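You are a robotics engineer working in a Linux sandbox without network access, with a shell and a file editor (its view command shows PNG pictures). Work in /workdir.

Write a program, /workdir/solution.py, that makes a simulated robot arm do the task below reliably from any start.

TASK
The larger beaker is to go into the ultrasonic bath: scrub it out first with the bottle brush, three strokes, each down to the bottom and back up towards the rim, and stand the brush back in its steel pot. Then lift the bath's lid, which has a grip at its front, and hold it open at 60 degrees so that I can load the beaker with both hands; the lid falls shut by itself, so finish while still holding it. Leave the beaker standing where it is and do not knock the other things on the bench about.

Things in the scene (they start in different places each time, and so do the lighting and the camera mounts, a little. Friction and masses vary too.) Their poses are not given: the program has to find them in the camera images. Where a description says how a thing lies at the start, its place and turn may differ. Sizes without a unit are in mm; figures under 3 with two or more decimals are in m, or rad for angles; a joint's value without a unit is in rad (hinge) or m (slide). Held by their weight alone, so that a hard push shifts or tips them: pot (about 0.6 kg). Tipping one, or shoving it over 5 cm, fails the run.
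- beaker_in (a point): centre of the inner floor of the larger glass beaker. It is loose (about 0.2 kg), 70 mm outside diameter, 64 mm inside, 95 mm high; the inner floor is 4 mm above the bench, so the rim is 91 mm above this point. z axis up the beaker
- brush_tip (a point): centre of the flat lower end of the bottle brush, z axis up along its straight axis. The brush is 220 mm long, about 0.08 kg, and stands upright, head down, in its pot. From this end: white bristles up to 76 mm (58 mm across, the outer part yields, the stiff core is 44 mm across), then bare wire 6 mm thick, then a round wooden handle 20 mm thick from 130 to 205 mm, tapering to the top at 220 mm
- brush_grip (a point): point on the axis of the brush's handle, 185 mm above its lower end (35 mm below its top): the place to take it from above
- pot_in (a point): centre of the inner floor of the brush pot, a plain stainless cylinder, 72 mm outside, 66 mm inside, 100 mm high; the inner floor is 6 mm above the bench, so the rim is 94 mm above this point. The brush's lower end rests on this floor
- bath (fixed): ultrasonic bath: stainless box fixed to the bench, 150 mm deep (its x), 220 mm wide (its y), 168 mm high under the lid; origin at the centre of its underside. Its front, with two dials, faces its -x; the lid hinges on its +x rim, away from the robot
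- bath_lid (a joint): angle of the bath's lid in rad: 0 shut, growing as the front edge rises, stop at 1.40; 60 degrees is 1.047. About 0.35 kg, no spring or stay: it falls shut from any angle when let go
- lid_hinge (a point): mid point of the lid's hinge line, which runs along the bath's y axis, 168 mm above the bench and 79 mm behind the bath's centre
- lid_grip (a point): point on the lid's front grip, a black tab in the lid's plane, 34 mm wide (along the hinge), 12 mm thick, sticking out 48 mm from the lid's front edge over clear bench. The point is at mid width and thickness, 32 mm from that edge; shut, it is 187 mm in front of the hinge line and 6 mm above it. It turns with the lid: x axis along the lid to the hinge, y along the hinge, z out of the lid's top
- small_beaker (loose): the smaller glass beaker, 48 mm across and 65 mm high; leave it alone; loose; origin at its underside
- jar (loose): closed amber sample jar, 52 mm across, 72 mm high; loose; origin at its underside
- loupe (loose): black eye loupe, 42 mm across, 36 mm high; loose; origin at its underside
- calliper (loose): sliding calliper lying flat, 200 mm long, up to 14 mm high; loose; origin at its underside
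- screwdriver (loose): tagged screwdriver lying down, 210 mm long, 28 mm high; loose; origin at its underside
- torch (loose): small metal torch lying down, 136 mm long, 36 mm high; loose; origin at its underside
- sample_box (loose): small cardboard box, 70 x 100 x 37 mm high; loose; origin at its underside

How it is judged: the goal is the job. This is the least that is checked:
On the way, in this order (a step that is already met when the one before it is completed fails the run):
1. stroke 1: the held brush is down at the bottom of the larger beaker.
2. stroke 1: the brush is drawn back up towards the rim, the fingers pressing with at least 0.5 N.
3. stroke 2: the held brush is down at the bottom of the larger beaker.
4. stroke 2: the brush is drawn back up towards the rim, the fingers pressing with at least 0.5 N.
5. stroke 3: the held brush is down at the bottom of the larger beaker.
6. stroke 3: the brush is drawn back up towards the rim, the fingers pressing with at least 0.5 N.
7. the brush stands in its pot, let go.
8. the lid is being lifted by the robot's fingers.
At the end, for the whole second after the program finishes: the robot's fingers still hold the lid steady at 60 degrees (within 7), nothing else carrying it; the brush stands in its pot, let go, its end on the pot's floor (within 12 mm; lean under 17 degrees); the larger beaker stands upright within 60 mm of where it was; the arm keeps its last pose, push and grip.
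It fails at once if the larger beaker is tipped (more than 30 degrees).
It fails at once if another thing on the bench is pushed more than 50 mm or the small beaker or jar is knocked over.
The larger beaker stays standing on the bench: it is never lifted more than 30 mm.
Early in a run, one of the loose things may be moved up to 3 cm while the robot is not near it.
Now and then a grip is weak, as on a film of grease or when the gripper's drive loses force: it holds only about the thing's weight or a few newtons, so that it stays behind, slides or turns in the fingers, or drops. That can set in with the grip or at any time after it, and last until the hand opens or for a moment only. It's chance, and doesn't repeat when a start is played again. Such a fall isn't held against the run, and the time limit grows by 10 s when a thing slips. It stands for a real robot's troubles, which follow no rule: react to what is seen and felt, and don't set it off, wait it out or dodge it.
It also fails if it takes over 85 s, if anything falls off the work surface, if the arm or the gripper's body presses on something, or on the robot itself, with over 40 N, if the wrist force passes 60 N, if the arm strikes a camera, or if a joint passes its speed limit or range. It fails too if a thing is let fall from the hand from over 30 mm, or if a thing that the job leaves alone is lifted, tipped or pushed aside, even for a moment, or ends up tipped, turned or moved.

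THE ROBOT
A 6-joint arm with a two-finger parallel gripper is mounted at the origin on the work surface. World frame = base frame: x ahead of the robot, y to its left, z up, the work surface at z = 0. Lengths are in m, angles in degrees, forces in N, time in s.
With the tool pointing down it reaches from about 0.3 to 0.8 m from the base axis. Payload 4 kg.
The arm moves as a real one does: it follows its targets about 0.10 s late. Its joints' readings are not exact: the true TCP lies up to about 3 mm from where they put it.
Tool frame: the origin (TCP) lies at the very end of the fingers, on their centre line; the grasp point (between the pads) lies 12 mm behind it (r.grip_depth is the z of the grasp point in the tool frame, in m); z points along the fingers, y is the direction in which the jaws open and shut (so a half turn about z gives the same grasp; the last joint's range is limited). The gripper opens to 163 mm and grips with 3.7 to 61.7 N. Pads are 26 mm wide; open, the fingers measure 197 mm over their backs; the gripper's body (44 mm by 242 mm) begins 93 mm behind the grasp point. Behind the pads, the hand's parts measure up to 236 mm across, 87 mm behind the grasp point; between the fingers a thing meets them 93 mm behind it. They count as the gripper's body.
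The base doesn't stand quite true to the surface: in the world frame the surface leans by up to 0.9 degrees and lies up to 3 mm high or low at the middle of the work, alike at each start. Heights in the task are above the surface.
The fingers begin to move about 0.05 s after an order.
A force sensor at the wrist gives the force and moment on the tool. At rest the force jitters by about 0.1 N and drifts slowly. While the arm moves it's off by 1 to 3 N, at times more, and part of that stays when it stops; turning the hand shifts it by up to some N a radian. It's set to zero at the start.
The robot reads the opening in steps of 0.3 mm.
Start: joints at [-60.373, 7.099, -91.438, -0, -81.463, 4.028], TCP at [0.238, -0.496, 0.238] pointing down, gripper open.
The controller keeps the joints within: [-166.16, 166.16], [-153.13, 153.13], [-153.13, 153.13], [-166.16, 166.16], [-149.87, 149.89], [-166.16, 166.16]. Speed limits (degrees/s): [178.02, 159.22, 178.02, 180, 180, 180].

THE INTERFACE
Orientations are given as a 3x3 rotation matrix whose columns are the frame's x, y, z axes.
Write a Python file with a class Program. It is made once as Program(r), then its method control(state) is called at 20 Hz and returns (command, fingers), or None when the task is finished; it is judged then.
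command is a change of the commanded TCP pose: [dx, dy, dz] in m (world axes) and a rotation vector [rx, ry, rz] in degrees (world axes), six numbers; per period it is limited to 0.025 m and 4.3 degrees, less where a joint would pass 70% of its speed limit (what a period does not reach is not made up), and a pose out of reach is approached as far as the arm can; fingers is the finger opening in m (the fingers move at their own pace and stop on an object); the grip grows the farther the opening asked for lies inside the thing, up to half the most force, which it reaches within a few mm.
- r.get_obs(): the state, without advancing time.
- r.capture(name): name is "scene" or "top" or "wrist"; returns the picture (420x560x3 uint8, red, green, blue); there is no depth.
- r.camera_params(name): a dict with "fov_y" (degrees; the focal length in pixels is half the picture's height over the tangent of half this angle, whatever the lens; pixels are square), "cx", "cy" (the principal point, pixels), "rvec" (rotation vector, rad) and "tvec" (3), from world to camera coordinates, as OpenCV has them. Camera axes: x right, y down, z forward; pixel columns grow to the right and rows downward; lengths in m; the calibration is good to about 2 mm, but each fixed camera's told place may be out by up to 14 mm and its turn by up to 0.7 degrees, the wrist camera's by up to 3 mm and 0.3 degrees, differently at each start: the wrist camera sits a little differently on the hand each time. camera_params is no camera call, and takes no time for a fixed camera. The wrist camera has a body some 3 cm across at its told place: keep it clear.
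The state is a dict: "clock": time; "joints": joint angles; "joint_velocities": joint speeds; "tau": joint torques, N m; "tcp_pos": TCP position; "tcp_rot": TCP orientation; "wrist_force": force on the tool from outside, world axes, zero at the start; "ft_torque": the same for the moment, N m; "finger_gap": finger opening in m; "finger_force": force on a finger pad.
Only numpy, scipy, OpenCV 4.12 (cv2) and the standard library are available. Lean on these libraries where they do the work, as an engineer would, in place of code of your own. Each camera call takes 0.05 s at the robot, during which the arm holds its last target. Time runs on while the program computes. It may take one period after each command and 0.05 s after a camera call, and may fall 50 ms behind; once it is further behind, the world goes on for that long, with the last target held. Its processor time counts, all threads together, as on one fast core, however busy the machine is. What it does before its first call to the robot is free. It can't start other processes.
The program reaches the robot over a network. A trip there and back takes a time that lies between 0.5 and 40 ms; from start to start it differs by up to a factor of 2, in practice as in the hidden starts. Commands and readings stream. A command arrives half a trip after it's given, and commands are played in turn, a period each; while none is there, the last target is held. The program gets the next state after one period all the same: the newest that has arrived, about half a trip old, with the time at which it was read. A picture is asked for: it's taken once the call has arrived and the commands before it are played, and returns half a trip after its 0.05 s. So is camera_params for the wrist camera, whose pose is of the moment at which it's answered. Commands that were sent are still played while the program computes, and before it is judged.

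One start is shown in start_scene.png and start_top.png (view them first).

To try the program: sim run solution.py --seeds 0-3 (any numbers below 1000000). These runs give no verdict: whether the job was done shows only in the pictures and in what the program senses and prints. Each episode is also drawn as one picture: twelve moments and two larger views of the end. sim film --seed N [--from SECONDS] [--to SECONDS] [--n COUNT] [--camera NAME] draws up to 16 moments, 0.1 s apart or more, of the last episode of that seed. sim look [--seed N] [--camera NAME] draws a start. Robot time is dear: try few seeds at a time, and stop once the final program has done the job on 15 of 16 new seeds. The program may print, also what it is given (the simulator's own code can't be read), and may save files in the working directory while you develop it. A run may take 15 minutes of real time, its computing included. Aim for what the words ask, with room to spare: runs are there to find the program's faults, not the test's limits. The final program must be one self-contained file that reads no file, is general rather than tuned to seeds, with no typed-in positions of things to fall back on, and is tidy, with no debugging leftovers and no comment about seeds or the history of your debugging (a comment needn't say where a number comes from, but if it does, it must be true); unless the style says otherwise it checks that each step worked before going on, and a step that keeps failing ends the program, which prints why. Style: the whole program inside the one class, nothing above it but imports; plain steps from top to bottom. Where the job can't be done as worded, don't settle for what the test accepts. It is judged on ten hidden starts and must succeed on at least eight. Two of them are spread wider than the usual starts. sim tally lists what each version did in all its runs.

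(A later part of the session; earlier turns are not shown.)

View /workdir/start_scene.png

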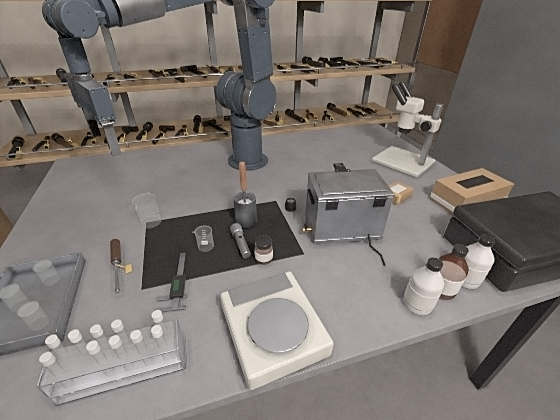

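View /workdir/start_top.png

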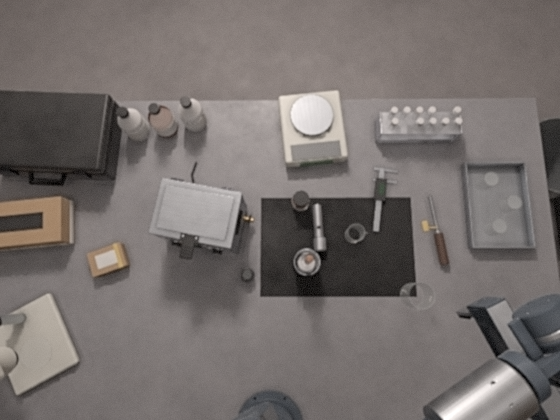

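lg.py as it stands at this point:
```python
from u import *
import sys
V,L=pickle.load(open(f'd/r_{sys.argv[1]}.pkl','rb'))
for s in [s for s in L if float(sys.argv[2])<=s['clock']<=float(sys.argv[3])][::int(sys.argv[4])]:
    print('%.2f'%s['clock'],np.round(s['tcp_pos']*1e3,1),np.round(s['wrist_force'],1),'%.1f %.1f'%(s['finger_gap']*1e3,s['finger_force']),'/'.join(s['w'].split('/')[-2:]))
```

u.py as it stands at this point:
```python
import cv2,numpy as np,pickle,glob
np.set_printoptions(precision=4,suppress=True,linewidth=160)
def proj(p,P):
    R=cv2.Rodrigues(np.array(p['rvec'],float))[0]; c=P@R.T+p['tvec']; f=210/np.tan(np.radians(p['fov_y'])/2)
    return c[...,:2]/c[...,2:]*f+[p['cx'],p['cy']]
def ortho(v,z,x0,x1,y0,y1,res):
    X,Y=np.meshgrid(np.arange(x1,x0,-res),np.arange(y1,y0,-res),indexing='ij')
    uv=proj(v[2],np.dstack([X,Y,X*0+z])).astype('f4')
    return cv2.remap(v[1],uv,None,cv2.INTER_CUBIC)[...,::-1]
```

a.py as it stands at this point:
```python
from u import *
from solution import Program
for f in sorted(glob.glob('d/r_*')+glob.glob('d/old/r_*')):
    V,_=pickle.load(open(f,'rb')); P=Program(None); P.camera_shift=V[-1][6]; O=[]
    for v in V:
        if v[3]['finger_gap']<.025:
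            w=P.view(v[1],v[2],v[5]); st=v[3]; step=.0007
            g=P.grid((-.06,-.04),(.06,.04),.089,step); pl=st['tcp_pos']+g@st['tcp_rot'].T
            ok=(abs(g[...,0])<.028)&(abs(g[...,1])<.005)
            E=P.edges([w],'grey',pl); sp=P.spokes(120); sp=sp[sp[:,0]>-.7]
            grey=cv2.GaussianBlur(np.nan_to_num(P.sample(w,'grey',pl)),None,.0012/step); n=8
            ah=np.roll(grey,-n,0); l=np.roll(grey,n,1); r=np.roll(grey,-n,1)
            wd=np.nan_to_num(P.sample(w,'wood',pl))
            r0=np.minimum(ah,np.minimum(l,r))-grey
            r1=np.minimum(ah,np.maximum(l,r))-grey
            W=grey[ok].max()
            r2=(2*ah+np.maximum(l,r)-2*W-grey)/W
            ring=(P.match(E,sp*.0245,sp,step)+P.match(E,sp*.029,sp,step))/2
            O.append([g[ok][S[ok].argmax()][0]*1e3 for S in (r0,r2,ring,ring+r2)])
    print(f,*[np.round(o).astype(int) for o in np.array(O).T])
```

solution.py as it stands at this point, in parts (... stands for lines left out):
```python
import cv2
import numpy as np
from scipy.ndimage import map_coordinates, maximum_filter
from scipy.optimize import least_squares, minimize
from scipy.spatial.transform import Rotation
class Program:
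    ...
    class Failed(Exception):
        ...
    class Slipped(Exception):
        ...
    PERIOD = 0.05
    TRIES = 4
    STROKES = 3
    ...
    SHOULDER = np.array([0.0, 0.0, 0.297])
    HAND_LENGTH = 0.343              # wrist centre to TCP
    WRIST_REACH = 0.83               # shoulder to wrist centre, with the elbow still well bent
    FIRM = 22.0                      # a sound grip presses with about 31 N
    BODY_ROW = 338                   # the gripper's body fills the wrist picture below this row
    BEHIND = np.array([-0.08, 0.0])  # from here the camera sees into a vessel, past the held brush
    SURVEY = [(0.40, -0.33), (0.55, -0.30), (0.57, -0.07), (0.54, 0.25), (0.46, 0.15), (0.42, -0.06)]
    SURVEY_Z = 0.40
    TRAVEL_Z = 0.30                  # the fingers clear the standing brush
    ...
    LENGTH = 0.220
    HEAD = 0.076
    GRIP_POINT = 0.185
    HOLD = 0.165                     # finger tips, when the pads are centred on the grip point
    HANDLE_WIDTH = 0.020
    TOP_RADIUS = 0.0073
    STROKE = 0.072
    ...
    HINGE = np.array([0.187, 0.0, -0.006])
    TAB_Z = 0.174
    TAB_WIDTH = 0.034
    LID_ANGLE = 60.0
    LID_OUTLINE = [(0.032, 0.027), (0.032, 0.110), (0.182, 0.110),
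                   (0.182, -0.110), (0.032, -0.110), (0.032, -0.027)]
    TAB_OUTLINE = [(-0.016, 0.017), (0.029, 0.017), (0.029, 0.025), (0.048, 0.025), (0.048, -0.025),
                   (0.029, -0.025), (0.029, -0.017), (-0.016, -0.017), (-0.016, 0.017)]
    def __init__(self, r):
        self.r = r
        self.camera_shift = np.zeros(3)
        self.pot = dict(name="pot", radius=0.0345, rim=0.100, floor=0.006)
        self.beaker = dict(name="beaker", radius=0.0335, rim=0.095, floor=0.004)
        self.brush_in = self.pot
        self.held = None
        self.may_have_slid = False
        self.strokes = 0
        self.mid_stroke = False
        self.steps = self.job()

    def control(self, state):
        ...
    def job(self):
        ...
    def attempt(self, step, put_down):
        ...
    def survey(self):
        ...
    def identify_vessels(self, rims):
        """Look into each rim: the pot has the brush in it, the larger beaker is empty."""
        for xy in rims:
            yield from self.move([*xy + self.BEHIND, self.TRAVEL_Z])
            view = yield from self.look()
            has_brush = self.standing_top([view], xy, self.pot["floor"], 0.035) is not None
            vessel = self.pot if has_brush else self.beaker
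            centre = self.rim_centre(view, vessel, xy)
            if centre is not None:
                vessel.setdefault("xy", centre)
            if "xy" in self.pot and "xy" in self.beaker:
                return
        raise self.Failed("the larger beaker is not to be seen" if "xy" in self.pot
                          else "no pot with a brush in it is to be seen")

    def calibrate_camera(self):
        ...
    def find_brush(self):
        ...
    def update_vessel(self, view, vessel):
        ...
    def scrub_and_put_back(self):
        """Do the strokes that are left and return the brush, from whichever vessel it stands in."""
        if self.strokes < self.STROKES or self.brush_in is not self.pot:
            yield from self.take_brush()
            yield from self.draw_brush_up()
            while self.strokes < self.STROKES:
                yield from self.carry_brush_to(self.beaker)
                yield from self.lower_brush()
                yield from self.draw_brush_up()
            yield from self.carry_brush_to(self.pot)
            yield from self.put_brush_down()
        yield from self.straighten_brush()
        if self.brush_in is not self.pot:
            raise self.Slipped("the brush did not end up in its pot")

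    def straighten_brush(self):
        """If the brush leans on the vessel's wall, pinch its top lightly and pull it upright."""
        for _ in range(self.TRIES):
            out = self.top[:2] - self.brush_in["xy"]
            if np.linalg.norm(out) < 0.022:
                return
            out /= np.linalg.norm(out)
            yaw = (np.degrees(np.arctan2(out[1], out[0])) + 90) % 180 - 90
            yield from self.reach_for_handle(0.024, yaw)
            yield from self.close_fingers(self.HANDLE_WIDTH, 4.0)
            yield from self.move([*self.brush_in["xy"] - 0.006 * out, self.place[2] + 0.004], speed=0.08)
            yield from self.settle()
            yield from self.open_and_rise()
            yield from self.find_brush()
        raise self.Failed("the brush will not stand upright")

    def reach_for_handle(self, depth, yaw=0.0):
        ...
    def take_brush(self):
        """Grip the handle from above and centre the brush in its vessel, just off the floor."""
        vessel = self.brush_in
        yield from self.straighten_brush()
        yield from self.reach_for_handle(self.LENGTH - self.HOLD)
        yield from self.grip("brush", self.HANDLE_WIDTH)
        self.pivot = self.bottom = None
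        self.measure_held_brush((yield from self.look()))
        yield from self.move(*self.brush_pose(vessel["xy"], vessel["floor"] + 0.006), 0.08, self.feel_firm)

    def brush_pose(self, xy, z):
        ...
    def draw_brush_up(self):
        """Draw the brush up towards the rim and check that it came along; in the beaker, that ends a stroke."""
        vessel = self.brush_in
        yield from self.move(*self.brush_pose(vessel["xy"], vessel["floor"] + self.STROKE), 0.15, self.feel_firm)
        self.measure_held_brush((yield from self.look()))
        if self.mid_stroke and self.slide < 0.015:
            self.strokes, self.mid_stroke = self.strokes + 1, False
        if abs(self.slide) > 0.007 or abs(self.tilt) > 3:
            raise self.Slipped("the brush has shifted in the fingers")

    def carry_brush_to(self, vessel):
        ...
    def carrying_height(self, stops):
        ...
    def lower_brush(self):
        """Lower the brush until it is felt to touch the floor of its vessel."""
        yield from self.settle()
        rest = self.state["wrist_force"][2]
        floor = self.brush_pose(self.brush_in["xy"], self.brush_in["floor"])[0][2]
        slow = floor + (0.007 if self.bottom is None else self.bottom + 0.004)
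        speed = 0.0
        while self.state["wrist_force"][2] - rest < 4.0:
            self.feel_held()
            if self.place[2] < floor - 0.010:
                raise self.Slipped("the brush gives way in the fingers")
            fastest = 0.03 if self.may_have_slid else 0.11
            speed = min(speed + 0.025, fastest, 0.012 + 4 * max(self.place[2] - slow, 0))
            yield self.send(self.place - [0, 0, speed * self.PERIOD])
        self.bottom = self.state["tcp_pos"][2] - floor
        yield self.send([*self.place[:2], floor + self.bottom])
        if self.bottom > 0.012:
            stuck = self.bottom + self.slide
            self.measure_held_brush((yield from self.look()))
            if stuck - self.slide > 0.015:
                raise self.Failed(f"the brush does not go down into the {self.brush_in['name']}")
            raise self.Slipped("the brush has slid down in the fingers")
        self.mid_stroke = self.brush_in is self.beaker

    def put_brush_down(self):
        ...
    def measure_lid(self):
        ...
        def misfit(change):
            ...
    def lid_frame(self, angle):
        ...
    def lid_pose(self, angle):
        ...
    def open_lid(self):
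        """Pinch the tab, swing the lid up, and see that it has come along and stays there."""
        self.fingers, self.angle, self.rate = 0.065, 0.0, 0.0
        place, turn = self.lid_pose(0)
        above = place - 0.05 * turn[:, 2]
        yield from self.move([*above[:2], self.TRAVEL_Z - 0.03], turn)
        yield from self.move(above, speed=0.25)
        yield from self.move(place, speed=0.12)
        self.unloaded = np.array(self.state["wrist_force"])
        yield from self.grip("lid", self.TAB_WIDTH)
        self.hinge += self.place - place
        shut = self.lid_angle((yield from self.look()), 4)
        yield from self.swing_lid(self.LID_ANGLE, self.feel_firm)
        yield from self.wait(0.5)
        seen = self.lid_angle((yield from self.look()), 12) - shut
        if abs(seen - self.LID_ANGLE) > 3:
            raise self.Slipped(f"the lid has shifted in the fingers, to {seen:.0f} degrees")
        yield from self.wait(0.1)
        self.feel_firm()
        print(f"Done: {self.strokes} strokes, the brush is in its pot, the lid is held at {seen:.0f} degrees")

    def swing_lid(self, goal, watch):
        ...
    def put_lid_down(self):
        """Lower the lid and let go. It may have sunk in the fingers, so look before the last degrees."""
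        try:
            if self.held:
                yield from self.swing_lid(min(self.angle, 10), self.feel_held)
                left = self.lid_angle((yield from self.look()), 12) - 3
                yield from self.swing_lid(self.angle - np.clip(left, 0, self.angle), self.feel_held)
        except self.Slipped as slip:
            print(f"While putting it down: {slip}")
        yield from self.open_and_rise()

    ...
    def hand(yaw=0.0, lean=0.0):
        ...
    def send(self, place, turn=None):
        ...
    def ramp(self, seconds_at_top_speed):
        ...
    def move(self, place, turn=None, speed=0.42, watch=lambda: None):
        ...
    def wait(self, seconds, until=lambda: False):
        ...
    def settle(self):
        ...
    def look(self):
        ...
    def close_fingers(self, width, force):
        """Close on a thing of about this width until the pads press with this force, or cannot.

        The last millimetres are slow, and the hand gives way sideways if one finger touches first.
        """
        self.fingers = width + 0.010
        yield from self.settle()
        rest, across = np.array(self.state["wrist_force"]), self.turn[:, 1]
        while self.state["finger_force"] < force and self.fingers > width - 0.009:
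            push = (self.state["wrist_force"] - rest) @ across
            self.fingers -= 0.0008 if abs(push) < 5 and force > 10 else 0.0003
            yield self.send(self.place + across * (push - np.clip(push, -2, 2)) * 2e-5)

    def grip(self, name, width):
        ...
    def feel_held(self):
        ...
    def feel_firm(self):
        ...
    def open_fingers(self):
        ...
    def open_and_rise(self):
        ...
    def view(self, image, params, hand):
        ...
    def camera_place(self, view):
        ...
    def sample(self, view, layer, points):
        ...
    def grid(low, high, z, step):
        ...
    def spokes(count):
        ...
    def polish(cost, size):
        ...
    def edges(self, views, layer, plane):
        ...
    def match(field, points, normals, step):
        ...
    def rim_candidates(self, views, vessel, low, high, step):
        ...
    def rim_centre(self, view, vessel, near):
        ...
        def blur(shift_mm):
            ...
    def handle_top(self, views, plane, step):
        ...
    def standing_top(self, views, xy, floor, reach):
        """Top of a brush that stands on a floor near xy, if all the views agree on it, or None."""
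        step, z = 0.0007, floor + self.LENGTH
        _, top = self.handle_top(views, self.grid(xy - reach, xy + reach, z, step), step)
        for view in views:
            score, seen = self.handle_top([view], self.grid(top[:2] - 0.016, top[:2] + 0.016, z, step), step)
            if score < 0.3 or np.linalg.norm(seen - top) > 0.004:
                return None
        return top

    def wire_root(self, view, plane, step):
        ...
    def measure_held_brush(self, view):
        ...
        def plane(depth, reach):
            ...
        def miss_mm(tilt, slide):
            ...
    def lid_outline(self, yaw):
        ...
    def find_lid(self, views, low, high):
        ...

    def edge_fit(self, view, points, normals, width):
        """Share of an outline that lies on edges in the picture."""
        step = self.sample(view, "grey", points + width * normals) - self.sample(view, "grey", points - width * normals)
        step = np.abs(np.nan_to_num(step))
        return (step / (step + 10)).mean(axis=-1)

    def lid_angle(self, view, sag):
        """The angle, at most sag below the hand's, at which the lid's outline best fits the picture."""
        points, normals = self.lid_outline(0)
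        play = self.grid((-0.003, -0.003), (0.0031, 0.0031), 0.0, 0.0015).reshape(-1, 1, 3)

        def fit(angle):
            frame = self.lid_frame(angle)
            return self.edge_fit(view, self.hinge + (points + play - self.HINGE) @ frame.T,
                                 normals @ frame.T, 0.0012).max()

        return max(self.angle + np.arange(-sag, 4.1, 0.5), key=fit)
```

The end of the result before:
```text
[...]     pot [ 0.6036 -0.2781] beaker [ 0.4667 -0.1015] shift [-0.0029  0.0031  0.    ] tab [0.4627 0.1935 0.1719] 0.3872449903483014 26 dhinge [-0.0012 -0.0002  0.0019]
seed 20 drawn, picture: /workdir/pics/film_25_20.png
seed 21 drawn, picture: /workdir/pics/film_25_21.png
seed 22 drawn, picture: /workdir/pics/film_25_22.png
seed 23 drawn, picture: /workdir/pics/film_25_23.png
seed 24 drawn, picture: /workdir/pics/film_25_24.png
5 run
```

```bash
cd /workdir; python3 lg.py 1.3825 23 30 5;  python3 lg.py 1.3928 45.7 47.3 1; python3 - <<'E'
from u import *
V,L=pickle.load(open('d/r_1.3948.pkl','rb')); a=[v[1] for v in V[7:9]]
V,L=pickle.load(open('d/r_1.3928.pkl','rb')); b=[v[1] for v in V[-2:]]; a.append(V[10][1]); b.append(V[-3][1])
cv2.imwrite('m.png',np.vstack([np.hstack(a),np.hstack(b)])[...,::-1])
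E
```

View /workdir/m.png

```text
23.01 [389.4 -99.  305.1] [ 0.2  0.1 -1. ] 19.2 30.8 carry_brush_to/move
23.31 [397.8 -99.9 305.5] [-0.5 -0.5 -1.7] 19.2 30.8 carry_brush_to/move
23.56 [ 439.9 -101.8  304.7] [-0.3  0.2 -1.6] 19.2 30.8 carry_brush_to/move
23.81 [ 465.2 -102.6  303.4] [ 0.7 -0.  -1.3] 19.2 30.8 settle/wait
24.06 [ 465.6 -102.1  306.7] [-0.1  0.1 -0.9] 19.2 30.8 scrub_and_put_back/lower_brush
24.31 [ 466.4 -102.   303.2] [ 0.6  0.1 -1.1] 19.2 30.9 scrub_and_put_back/lower_brush
24.56 [ 465.7 -101.9  294.9] [ 0.2  0.  -0.9] 19.2 30.8 scrub_and_put_back/lower_brush
24.81 [ 465.7 -101.9  286.4] [-0.1 -0.2 -1. ] 19.2 30.8 scrub_and_put_back/lower_brush
25.06 [ 465.7 -101.9  278.8] [ 0.2 -0.5 -0.7] 19.2 30.8 scrub_and_put_back/lower_brush
25.31 [ 465.7 -101.9  271.3] [ 0.1 -0.5 -1.6] 19.2 30.9 scrub_and_put_back/lower_brush
25.56 [ 465.7 -101.9  263.7] [ 0.  -0.4 -0.7] 19.2 30.8 scrub_and_put_back/lower_brush
25.81 [ 465.7 -101.9  256.2] [-0.   0.1 -0.7] 19.2 30.9 scrub_and_put_back/lower_brush
26.06 [ 465.7 -101.9  248.7] [-0.4 -0.1 -0.6] 19.2 30.8 scrub_and_put_back/lower_brush
26.31 [ 465.7 -101.9  241.3] [-0.2 -0.5 -1.1] 19.2 30.9 scrub_and_put_back/lower_brush
26.56 [ 465.7 -101.9  233.7] [ 0.   0.1 -0.7] 19.2 30.8 scrub_and_put_back/lower_brush
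26.81 [ 465.7 -101.9  226.2] [ 0.5 -0.1 -1. ] 19.2 30.9 scrub_and_put_back/lower_brush
27.06 [ 465.7 -101.9  218.8] [-0.1  0.1 -1.3] 19.2 30.9 scrub_and_put_back/lower_brush
27.31 [ 465.7 -101.9  211.2] [ 0.3  0.2 -0.9] 19.2 30.8 scrub_and_put_back/lower_brush
27.56 [ 465.7 -101.9  203.7] [-0.2  0.1 -0.9] 19.2 30.9 scrub_and_put_back/lower_brush
27.81 [ 465.7 -102.   196.3] [ 0.  -0.  -0.4] 19.2 30.9 scrub_and_put_back/lower_brush
28.06 [ 465.7 -102.   188.8] [-0.2  0.1 -0.8] 19.2 30.8 scrub_and_put_back/lower_brush
28.31 [ 465.7 -102.   181.3] [ 0.2  0.5 -0.8] 19.2 30.9 scrub_and_put_back/lower_brush
28.56 [ 465.6 -102.   176.1] [ 0.2  0.  -1.1] 19.2 30.8 scrub_and_put_back/lower_brush
28.81 [ 465.8 -102.1  173.4] [-0.1  0.2 -1.1] 19.2 30.8 scrub_and_put_back/lower_brush
29.06 [ 466.1 -102.1  171.5] [-0.3 -1.  12.2] 19.2 30.9 draw_brush_up/move
29.31 [ 462.9 -101.7  177.8] [-0.1  0.3 -1.9] 19.2 30.8 draw_brush_up/move
29.56 [ 466.1 -102.1  211.6] [-0.3  0.3 -1.9] 19.2 30.9 draw_brush_up/move
29.81 [ 466.2 -102.1  237. ] [ 0.6  0.5 -1.1] 19.2 30.9 draw_brush_up/move
45.70 [475.2 163.6 160.6] [ 0.3 -0.4  0. ] 64.9 0.0 settle/wait
45.75 [475.5 163.7 160.2] [-0.1 -0.1 -0.1] 60.8 0.0 settle/wait
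45.80 [475.6 163.8 160.3] [-0.  -0.1  0. ] 52.8 0.0 grip/close_fingers
45.85 [475.7 163.8 160.3] [-0.1  0.1  0.1] 47.2 0.0 grip/close_fingers
45.90 [475.7 163.8 160.3] [-0.   0.   0.1] 44.5 0.0 grip/close_fingers
45.95 [475.7 163.8 160.3] [ 0.1 -0.   0.3] 43.1 0.0 grip/close_fingers
46.00 [475.7 163.8 160.4] [ 0.   0.1 -0. ] 42.2 0.0 grip/close_fingers
46.05 [475.8 163.9 160.6] [ 0.  -0.   0.1] 41.3 0.0 grip/close_fingers
46.10 [475.8 163.9 160.7] [ 0.  -0.1  0.1] 40.4 0.0 grip/close_fingers
46.15 [475.8 163.9 160.8] [0.  0.1 0.2] 39.5 0.0 grip/close_fingers
46.20 [475.9 163.9 161. ] [0.  0.2 0.3] 38.9 0.0 grip/close_fingers
46.25 [475.9 163.9 161. ] [0.  0.1 0.3] 38.1 0.0 grip/close_fingers
46.30 [475.9 163.9 161. ] [-0.   0.1  0.1] 37.2 0.0 grip/close_fingers
46.35 [475.9 163.9 161.1] [0.  0.2 0.3] 36.3 0.0 grip/close_fingers
46.40 [475.9 163.9 161.1] [0.1 0.1 0.3] 35.7 0.0 grip/close_fingers
46.45 [475.9 164.  161. ] [-6.5  8.1  0. ] 34.8 4.2 grip/close_fingers
46.50 [476.  164.3 161.1] [-13.7  17.4   1. ] 34.2 9.0 grip/close_fingers
46.55 [476.  164.4 161. ] [-14.9  16.6   2.8] 33.9 23.6 grip/wait
46.60 [475.9 164.4 161. ] [-15.   16.5   3. ] 33.9 30.8 grip/wait
46.65 [475.9 164.4 161. ] [-15.   16.6   3. ] 33.9 30.8 grip/wait
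46.70 [475.9 164.4 161. ] [-15.   16.7   2.9] 33.9 30.8 grip/wait
46.75 [476.  164.4 161. ] [-15.   16.6   3. ] 33.9 30.8 settle/wait
46.80 [475.9 164.4 161. ] [-15.1  16.7   3. ] 33.9 30.8 settle/wait
46.85 [476.  164.4 161. ] [-15.   16.6   3. ] 33.9 30.8 settle/wait
46.90 [475.9 164.4 161. ] [-15.   16.7   3.1] 33.9 30.8 open_lid/swing_lid
47.00 [475.9 164.4 161. ] [-14.9  16.7   3.1] 33.9 30.8 open_lid/swing_lid
47.05 [475.9 164.4 161. ] [-13.2  14.5   2.7] 33.9 30.8 open_lid/swing_lid
47.10 [475.9 164.5 161.1] [-1.7 12.1 -1.6] 33.9 30.8 open_lid/swing_lid
47.15 [475.8 164.5 161.7] [ 8.5  5.3 -2.9] 33.9 30.8 open_lid/swing_lid
47.20 [475.8 164.6 163. ] [14.1 -1.1 -3.9] 33.9 30.9 open_lid/swing_lid
47.25 [475.8 164.6 164.7] [14.6 -3.2 -5.3] 33.9 30.9 open_lid/swing_lid
47.30 [475.8 164.6 166.3] [13.1 -2.7 -5.1] 33.9 30.9 open_lid/swing_lid
```

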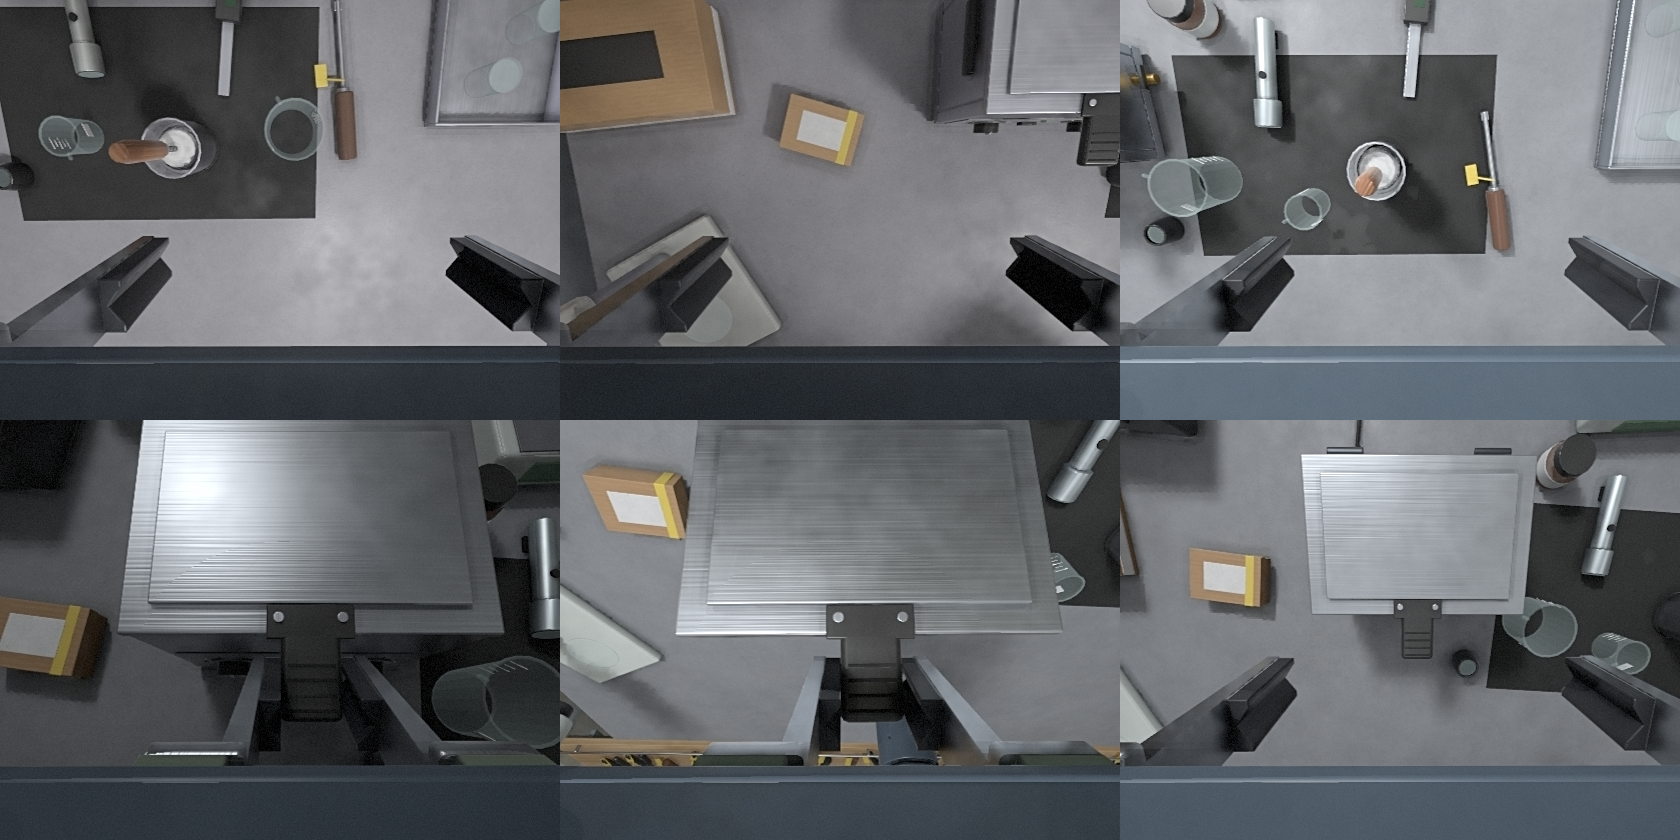

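```bash
cd /workdir; python3 - <<'E'
s=open('solution.py').read()
def rep(a,b):
    global s
    assert s.count(a)==1,a
    s=s.replace(a,b)
rep('''            has_brush = self.standing_top([view], xy, self.pot["floor"], 0.035) is not None
            vessel = self.pot if has_brush else self.beaker
            centre = self.rim_centre(view, vessel, xy)
            if centre is not None:
                vessel.setdefault("xy", centre)
''','''            centre = self.rim_centre(view, self.beaker, xy)
            if centre is not None:
                empty = self.standing_top([view], centre, self.pot["floor"], 0.015) is None
                (self.beaker if empty else self.pot).setdefault("xy", centre)
''')
rep("the pot has the brush in it, the larger beaker is empty.","the pot and the larger beaker are of a size, but the pot has the brush in it.")
rep("if score < 0.3 or","if score < 0.25 or")
rep('''        shut = self.lid_angle((yield from self.look()), 4)
''','')
rep("self.lid_angle((yield from self.look()), 12) - shut","self.lid_angle((yield from self.look()))")
rep("self.lid_angle((yield from self.look()), 12) - 3","self.lid_angle((yield from self.look())) - 3")
rep("def lid_angle(self, view, sag)","def lid_angle(self, view)")
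rep("The angle, at most sag below the hand's, at","The angle, near the one commanded, at")
rep("np.arange(-sag,","np.arange(-12,")
rep("0.0008 if abs(push) < 5 and force > 10 else 0.0003","0.0005 if abs(push) < 5 else 0.0002")
rep('''        step = self.sample(view, "grey", points + width * normals) - self.sample(view, "grey", points - width * normals)
        step = np.abs(np.nan_to_num(step))
''','''        outer, inner = (self.sample(view, "grey", points + side * normals) for side in (width, -width))
        step = np.abs(np.nan_to_num(outer - inner))
''')
rep('''        if self.bottom > 0.012:
            stuck = self.bottom + self.slide
            self.measure_held_brush((yield from self.look()))
            if stuck - self.slide > 0.015:''','''        if self.bottom > 0.012:
            early = self.bottom + self.slide
            self.measure_held_brush((yield from self.look()))
            if early - self.slide > 0.015:''')
rep('''        self.held = None
        self.may_have_slid = False
        self.strokes = 0
        self.mid_stroke = False
''','''        self.held = None             # name of the thing in the fingers
        self.may_have_slid = False   # the grip has been weak since the brush was last seen in it
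        self.bottom = None           # how far above its expected height the vessel's floor was felt
        self.mid_stroke = False      # the brush has been taken down to the beaker's floor
        self.strokes = 0
''')
rep('''        vessel = self.brush_in
        yield from self.straighten_brush()
''','''        yield from self.straighten_brush()
        vessel = self.brush_in
''')
rep('''            yield from self.close_fingers(self.HANDLE_WIDTH, 4.0)
''','''            yield from self.close_fingers(self.HANDLE_WIDTH, 3.0)
''')
open('solution.py','w').write(s)
E
cat > a.py <<'E'
from u import *
from solution import Program
for f in sorted(glob.glob('d/r_*')):
    V,_=pickle.load(open(f,'rb')); P=Program(None); o=[]
    for v in V:
        if 'identify' in v[0]:
            w=P.view(v[1],v[2],v[5]); xy=v[4][:2]-P.BEHIND; c=P.rim_centre(w,P.beaker,xy)
            o.append(('%.2f'%P.rim_candidates([w],P.beaker,xy-.085,xy+.085,.001)[0][0],None if c is None else ('beaker' if P.standing_top([w],c,.006,.015) is None else 'pot')))
    print(f,o)
E
python3 a.py; awk 'length>120' solution.py; sim run solution.py --seeds 100-107
```

```text
d/r_1.3661.pkl [('0.88', 'beaker'), ('0.88', 'pot')]
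d/r_1.3729.pkl [('0.86', 'beaker'), ('0.87', 'pot')]
d/r_1.3781.pkl [('0.79', 'beaker'), ('0.80', 'pot')]
d/r_1.3825.pkl [('0.86', 'beaker'), ('0.86', 'pot')]
d/r_1.3868.pkl [('0.85', 'beaker'), ('0.86', 'pot')]
d/r_1.3870.pkl [('0.78', 'beaker'), ('0.89', 'pot')]
d/r_1.3875.pkl [('0.85', 'beaker'), ('0.87', 'pot')]
d/r_1.3876.pkl [('0.87', 'pot'), ('0.83', 'beaker')]
d/r_1.3928.pkl [('0.88', 'pot'), ('0.87', 'beaker')]
d/r_1.3929.pkl [('0.81', 'beaker'), ('0.82', 'pot')]
d/r_1.3948.pkl [('0.86', 'pot'), ('0.83', 'beaker'), ('0.37', None), ('0.31', None), ('0.30', None)]
d/r_1.4112.pkl [('0.89', 'pot'), ('0.84', 'beaker')]
seed 100: ran (50.88 s, 1.15 s of it while the program computed)
  peaks (forces smoothed over 0.04 s; joint_speed as a share of its limit): {'wrist_N': 11.1, 'joint_speed': 0.42}
  printed:
    Done: 3 strokes, the brush is in its pot, the lid is held at 60 degrees
seed 101: ran (53.41 s, 1.23 s of it while the program computed)
  peaks (forces smoothed over 0.04 s; joint_speed as a share of its limit): {'wrist_N': 13.54, 'joint_speed': 0.47}
  printed:
    Done: 3 strokes, the brush is in its pot, the lid is held at 61 degrees
seed 102: ran (52.03 s, 1.06 s of it while the program computed)
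  peaks (forces smoothed over 0.04 s; joint_speed as a share of its limit): {'wrist_N': 14.42, 'joint_speed': 0.45}
  printed:
    Done: 3 strokes, the brush is in its pot, the lid is held at 60 degrees
seed 103: ran (52.65 s, 1.2 s of it while the program computed)
  peaks (forces smoothed over 0.04 s; joint_speed as a share of its limit): {'wrist_N': 13.93, 'joint_speed': 0.45}
  printed:
    Done: 3 strokes, the brush is in its pot, the lid is held at 60 degrees
seed 104: ran (52.74 s, 1.11 s of it while the program computed)
  peaks (forces smoothed over 0.04 s; joint_speed as a share of its limit): {'wrist_N': 11.19, 'joint_speed': 0.45}
  printed:
    Done: 3 strokes, the brush is in its pot, the lid is held at 61 degrees
seed 105: ran (53.07 s, 1.19 s of it while the program computed)
  peaks (forces smoothed over 0.04 s; joint_speed as a share of its limit): {'wrist_N': 10.16, 'joint_speed': 0.45}
  printed:
    Done: 3 strokes, the brush is in its pot, the lid is held at 61 degrees
seed 106: ran (52.1 s, 1.22 s of it while the program computed)
  peaks (forces smoothed over 0.04 s; joint_speed as a share of its limit): {'wrist_N': 13.05, 'joint_speed': 0.47}
  printed:
    Done: 3 strokes, the brush is in its pot, the lid is held at 59 degrees
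seed 107: ran (51.51 s, 1.14 s of it while the program computed)
  peaks (forces smoothed over 0.04 s; joint_speed as a share of its limit): {'wrist_N': 12.12, 'joint_speed': 0.48}
  printed:
    Done: 3 strokes, the brush is in its pot, the lid is held at 60 degrees
seed 100 drawn, picture: /workdir/pics/film_33_100.png
seed 101 drawn, picture: /workdir/pics/film_33_101.png
seed 102 drawn, picture: /workdir/pics/film_33_102.png
seed 103 drawn, picture: /workdir/pics/film_33_103.png
seed 104 drawn, picture: /workdir/pics/film_33_104.png
seed 105 drawn, picture: /workdir/pics/film_33_105.png
seed 106 drawn, picture: /workdir/pics/film_33_106.png
seed 107 drawn, picture: /workdir/pics/film_33_107.png
8 run
```

```bash
cd /workdir; sim run solution.py --seeds 108-115 | grep -v drawn
for s in $(seq 100 115); do sim look --seed $s --camera top; done > l.txt
python3 - <<'E'
import cv2,numpy as np,glob
T=[]
for s,l in zip(range(100,116),open('l.txt')):
    a=cv2.resize(cv2.imread(l.split()[-1]),(600,450)); f=cv2.imread(glob.glob(f'pics/film_*_{s}.png')[0]); b=f[675:,600:]
    t=np.hstack([a[140:350,230:490],b[140:350,230:490]]); cv2.putText(t,str(s),(3,14),0,.5,(0,255,255)); T.append(t)
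cv2.imwrite('m.png',np.vstack([np.hstack(T[i:i+4]) for i in range(0,16,4)]))
E=[cv2.imread(glob.glob(f'pics/film_*_{s}.png')[0])[450:600,940:1180] for s in range(100,116)]
cv2.imwrite('m2.png',cv2.resize(np.vstack([np.hstack(E[i:i+4]) for i in range(0,16,4)]),None,fx=2,fy=2))
E
sim film --seed 104 --from 24 --to 35 --n 16 | tee l.txt; cp $(awk '{print $NF}' l.txt) m3.png
```

View /workdir/m.png

View /workdir/m2.png

View /workdir/m3.png

```text
seed 108: ran (53.03 s, 1.12 s of it while the program computed)
  peaks (forces smoothed over 0.04 s; joint_speed as a share of its limit): {'wrist_N': 13.62, 'joint_speed': 0.45}
  printed:
    Done: 3 strokes, the brush is in its pot, the lid is held at 61 degrees
seed 109: ran (52.33 s, 1.07 s of it while the program computed)
  peaks (forces smoothed over 0.04 s; joint_speed as a share of its limit): {'wrist_N': 10.1, 'joint_speed': 0.45}
  printed:
    Done: 3 strokes, the brush is in its pot, the lid is held at 61 degrees
seed 110: ran (52.27 s, 1.23 s of it while the program computed)
  peaks (forces smoothed over 0.04 s; joint_speed as a share of its limit): {'wrist_N': 13.56, 'joint_speed': 0.48}
  printed:
    Done: 3 strokes, the brush is in its pot, the lid is held at 61 degrees
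seed 111: ran (51.88 s, 1.24 s of it while the program computed)
  peaks (forces smoothed over 0.04 s; joint_speed as a share of its limit): {'wrist_N': 14.32, 'joint_speed': 0.47}
  printed:
    Done: 3 strokes, the brush is in its pot, the lid is held at 61 degrees
seed 112: ran (50.69 s, 1.1 s of it while the program computed)
  peaks (forces smoothed over 0.04 s; joint_speed as a share of its limit): {'wrist_N': 13.69, 'joint_speed': 0.42}
  printed:
    Done: 3 strokes, the brush is in its pot, the lid is held at 59 degrees
seed 113: ran (50.5 s, 1.16 s of it while the program computed)
  peaks (forces smoothed over 0.04 s; joint_speed as a share of its limit): {'wrist_N': 13.34, 'joint_speed': 0.47}
  printed:
    Done: 3 strokes, the brush is in its pot, the lid is held at 59 degrees
seed 114: ran (61.61 s, 1.14 s of it while the program computed)
  peaks (forces smoothed over 0.04 s; joint_speed as a share of its limit): {'wrist_N': 17.63, 'joint_speed': 0.47}
  printed:
    29.2 s: the brush has shifted in the fingers
    36.7 s: the grip on the brush is weak; gripping again
    Done: 3 strokes, the brush is in its pot, the lid is held at 60 degrees
seed 115: ran (53.99 s, 1.12 s of it while the program computed)
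  peaks (forces smoothed over 0.04 s; joint_speed as a share of its limit): {'wrist_N': 13.09, 'joint_speed': 0.49}
  printed:
    Done: 3 strokes, the brush is in its pot, the lid is held at 61 degrees
8 run
picture: /workdir/pics/part_3_104.png
```

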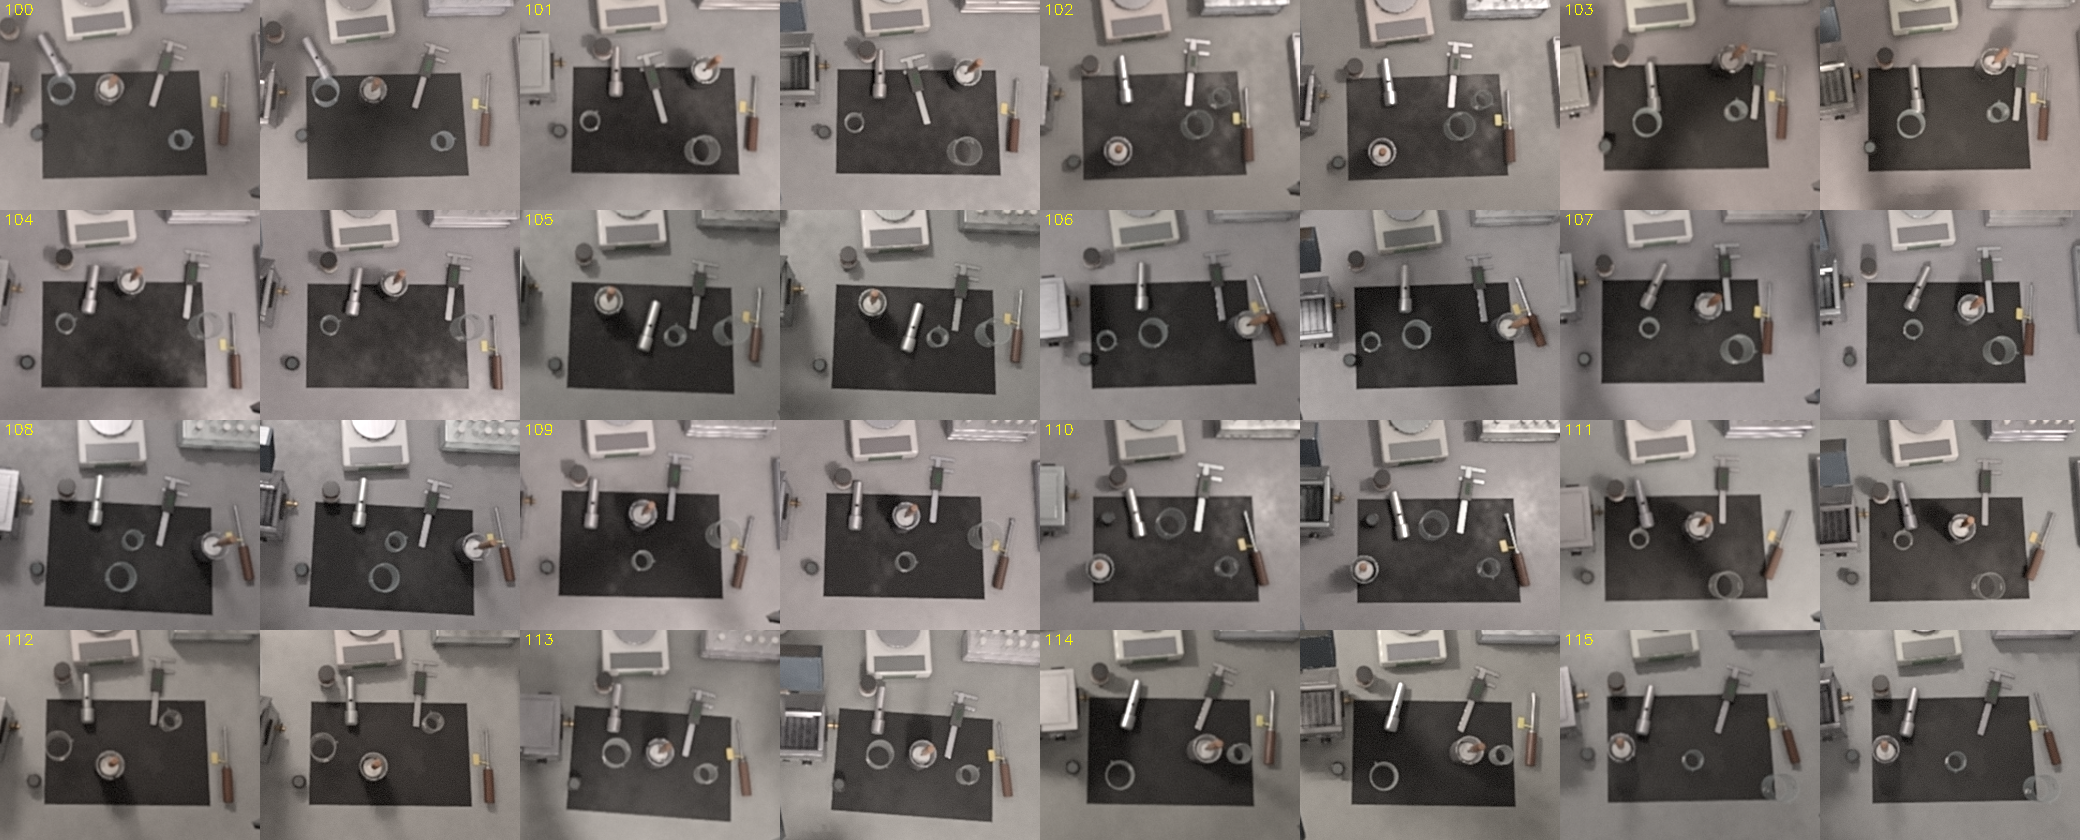

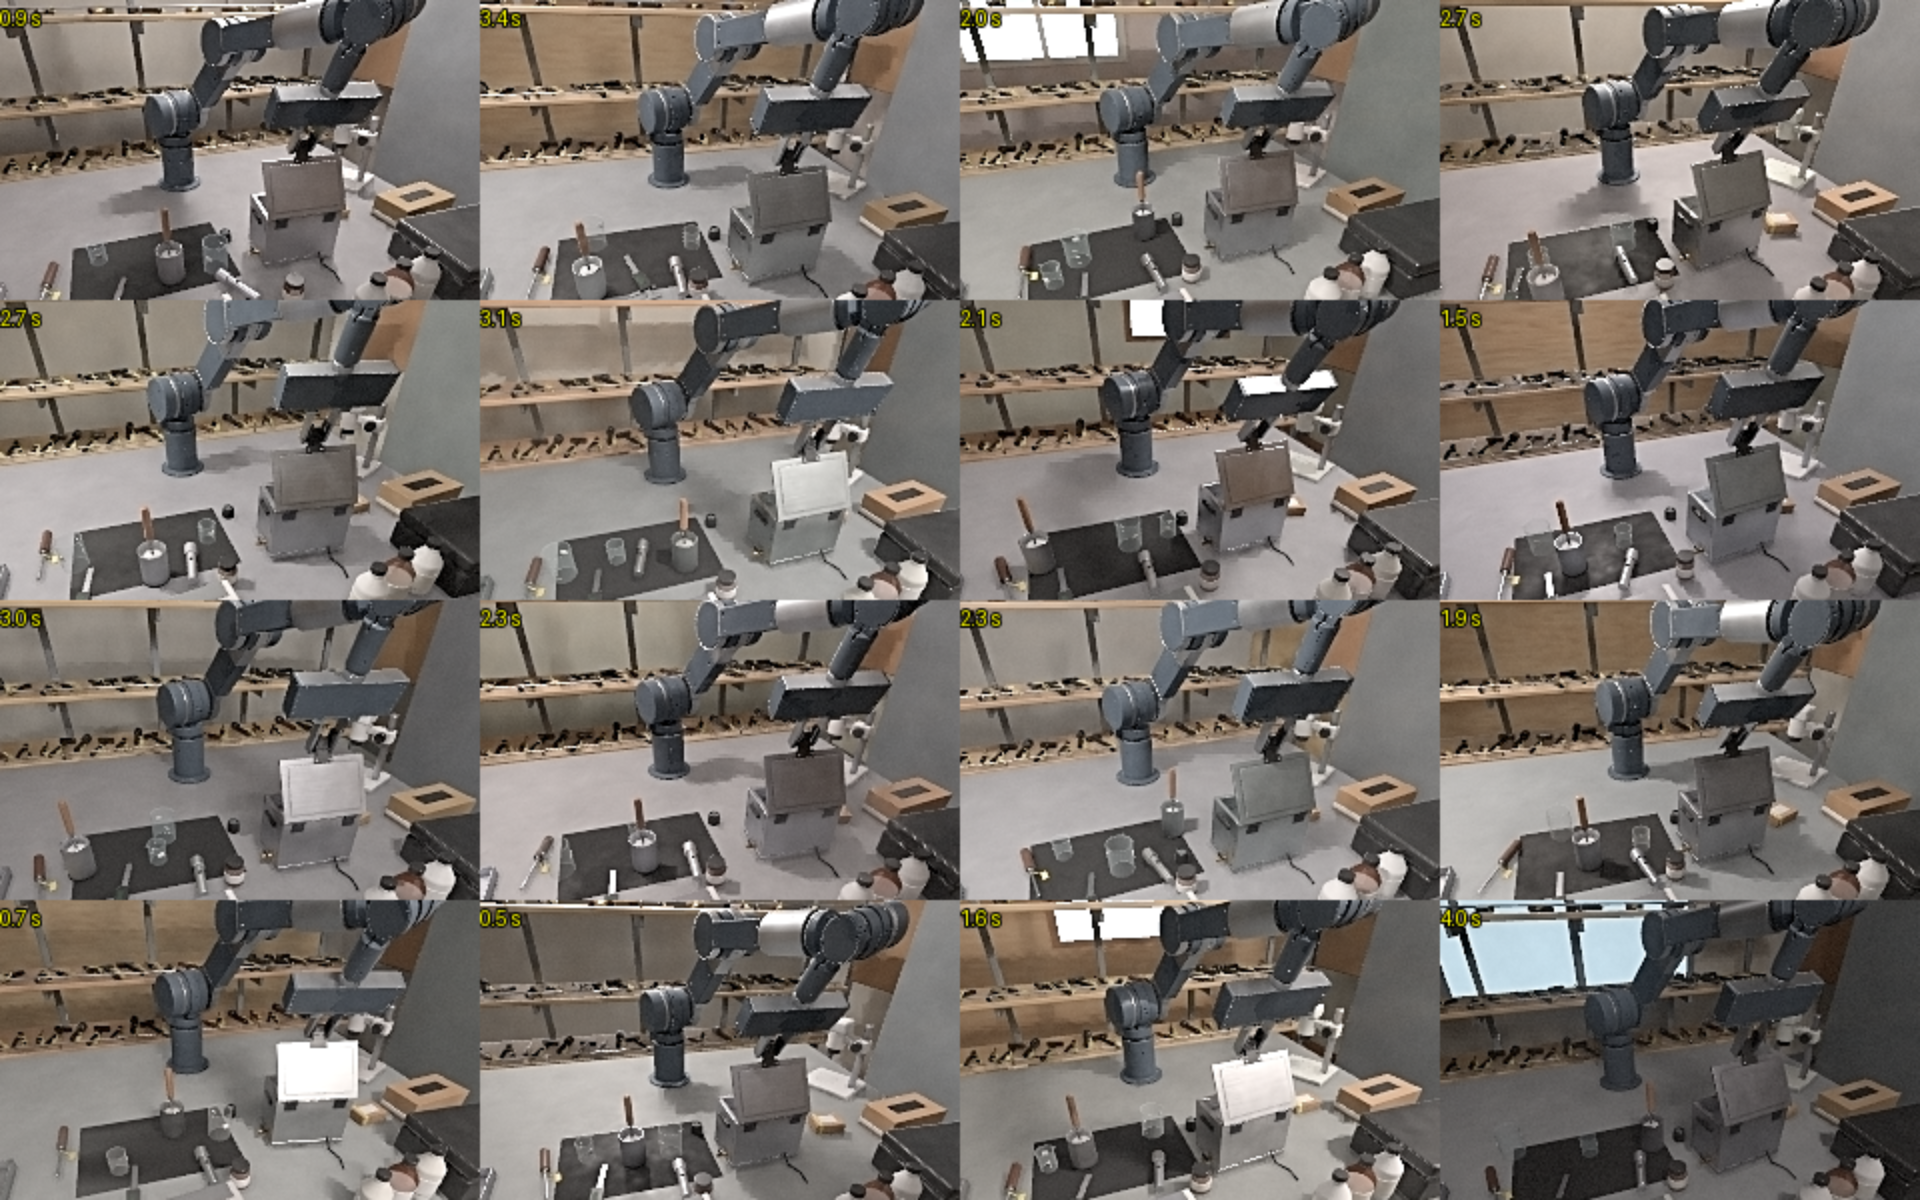

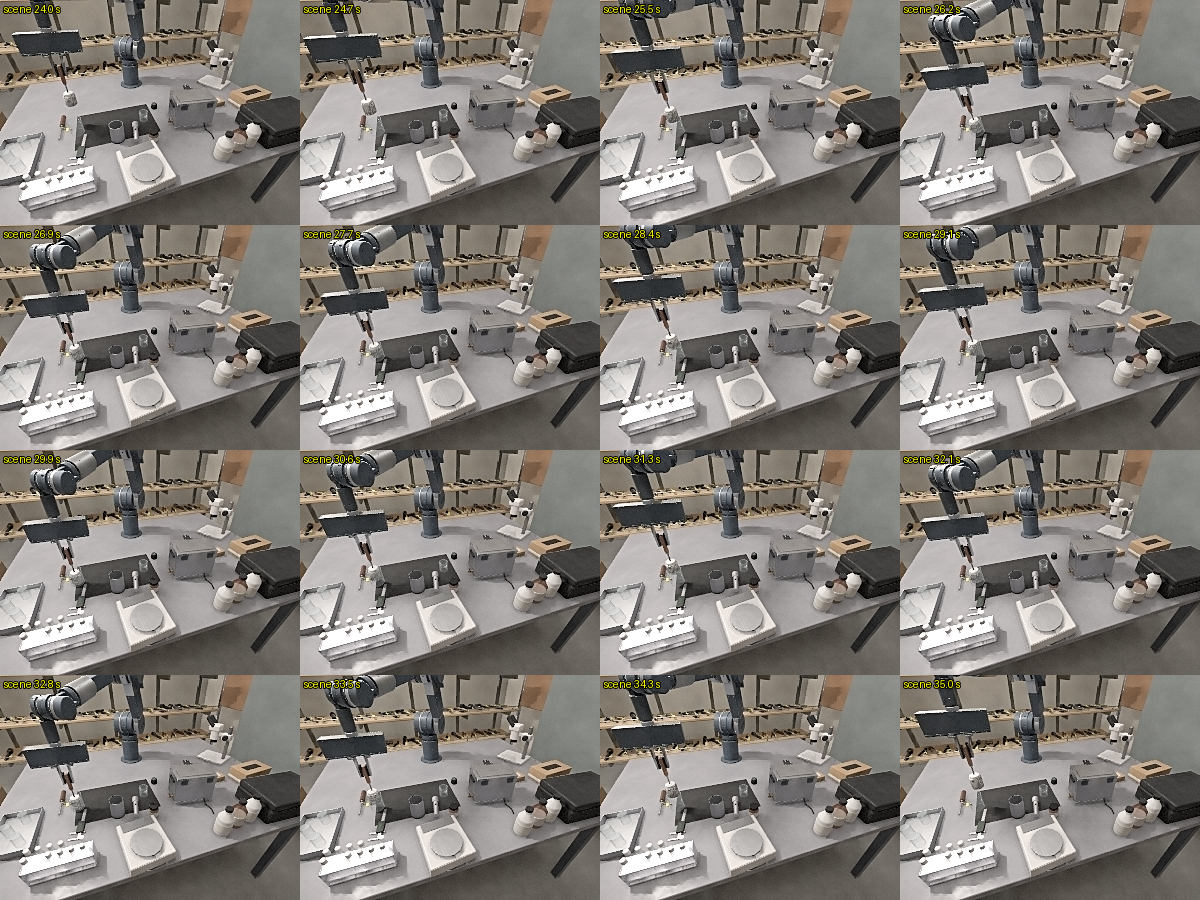

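```bash
cd /workdir; grep -nE '^[^ ]' solution.py; grep -niE 'seed|dbg|debug|pickle|open\(' solution.py; wc -l solution.py; sim tally; rm -f a.py b.py p0.py p1.py dev.py inj.py m*.png l.txt
```

```text
1:import cv2
2:import numpy as np
3:from scipy.ndimage import map_coordinates, maximum_filter
4:from scipy.optimize import least_squares, minimize
5:from scipy.spatial.transform import Rotation
8:class Program:
647 solution.py
version 1, p0.py: 1 runs, on seeds 0; peak wrist force 0 N, highest fall 0 mm, largest shift of a thing to be left alone 0 mm
version 2, p1.py: 4 runs, on seeds 0,11-13; peak wrist force 2 N, highest fall 0 mm, largest shift of a thing to be left alone 0 mm
version 3, dev.py: 6 runs, on seeds 0-5; peak wrist force 62 N, highest fall 53 mm, largest shift of a thing to be left alone 7 mm
version 4, dev.py: 5 runs, on seeds 5-9; peak wrist force 14 N, highest fall 0 mm, largest shift of a thing to be left alone 0 mm
version 5, inj.py: 1 runs, on seeds 10; peak wrist force 34 N, highest fall 53 mm, largest shift of a thing to be left alone 1 mm
version 6, inj.py: 1 runs, on seeds 12; peak wrist force 2 N, highest fall 76 mm, largest shift of a thing to be left alone 2 mm
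version 7, inj.py: 1 runs, on seeds 12; peak wrist force 12 N, highest fall 0 mm, largest shift of a thing to be left alone 0 mm
version 8, inj.py: 1 runs, on seeds 10; peak wrist force 14 N, highest fall 102 mm, largest shift of a thing to be left alone 2 mm
version 9, dev.py: 5 runs, on seeds 20-24; peak wrist force 23 N, highest fall 0 mm, largest shift of a thing to be left alone 0 mm
version 10, solution.py as it stands: 16 runs, on seeds 100-115; peak wrist force 18 N, highest fall 0 mm, largest shift of a thing to be left alone 0 mm
```

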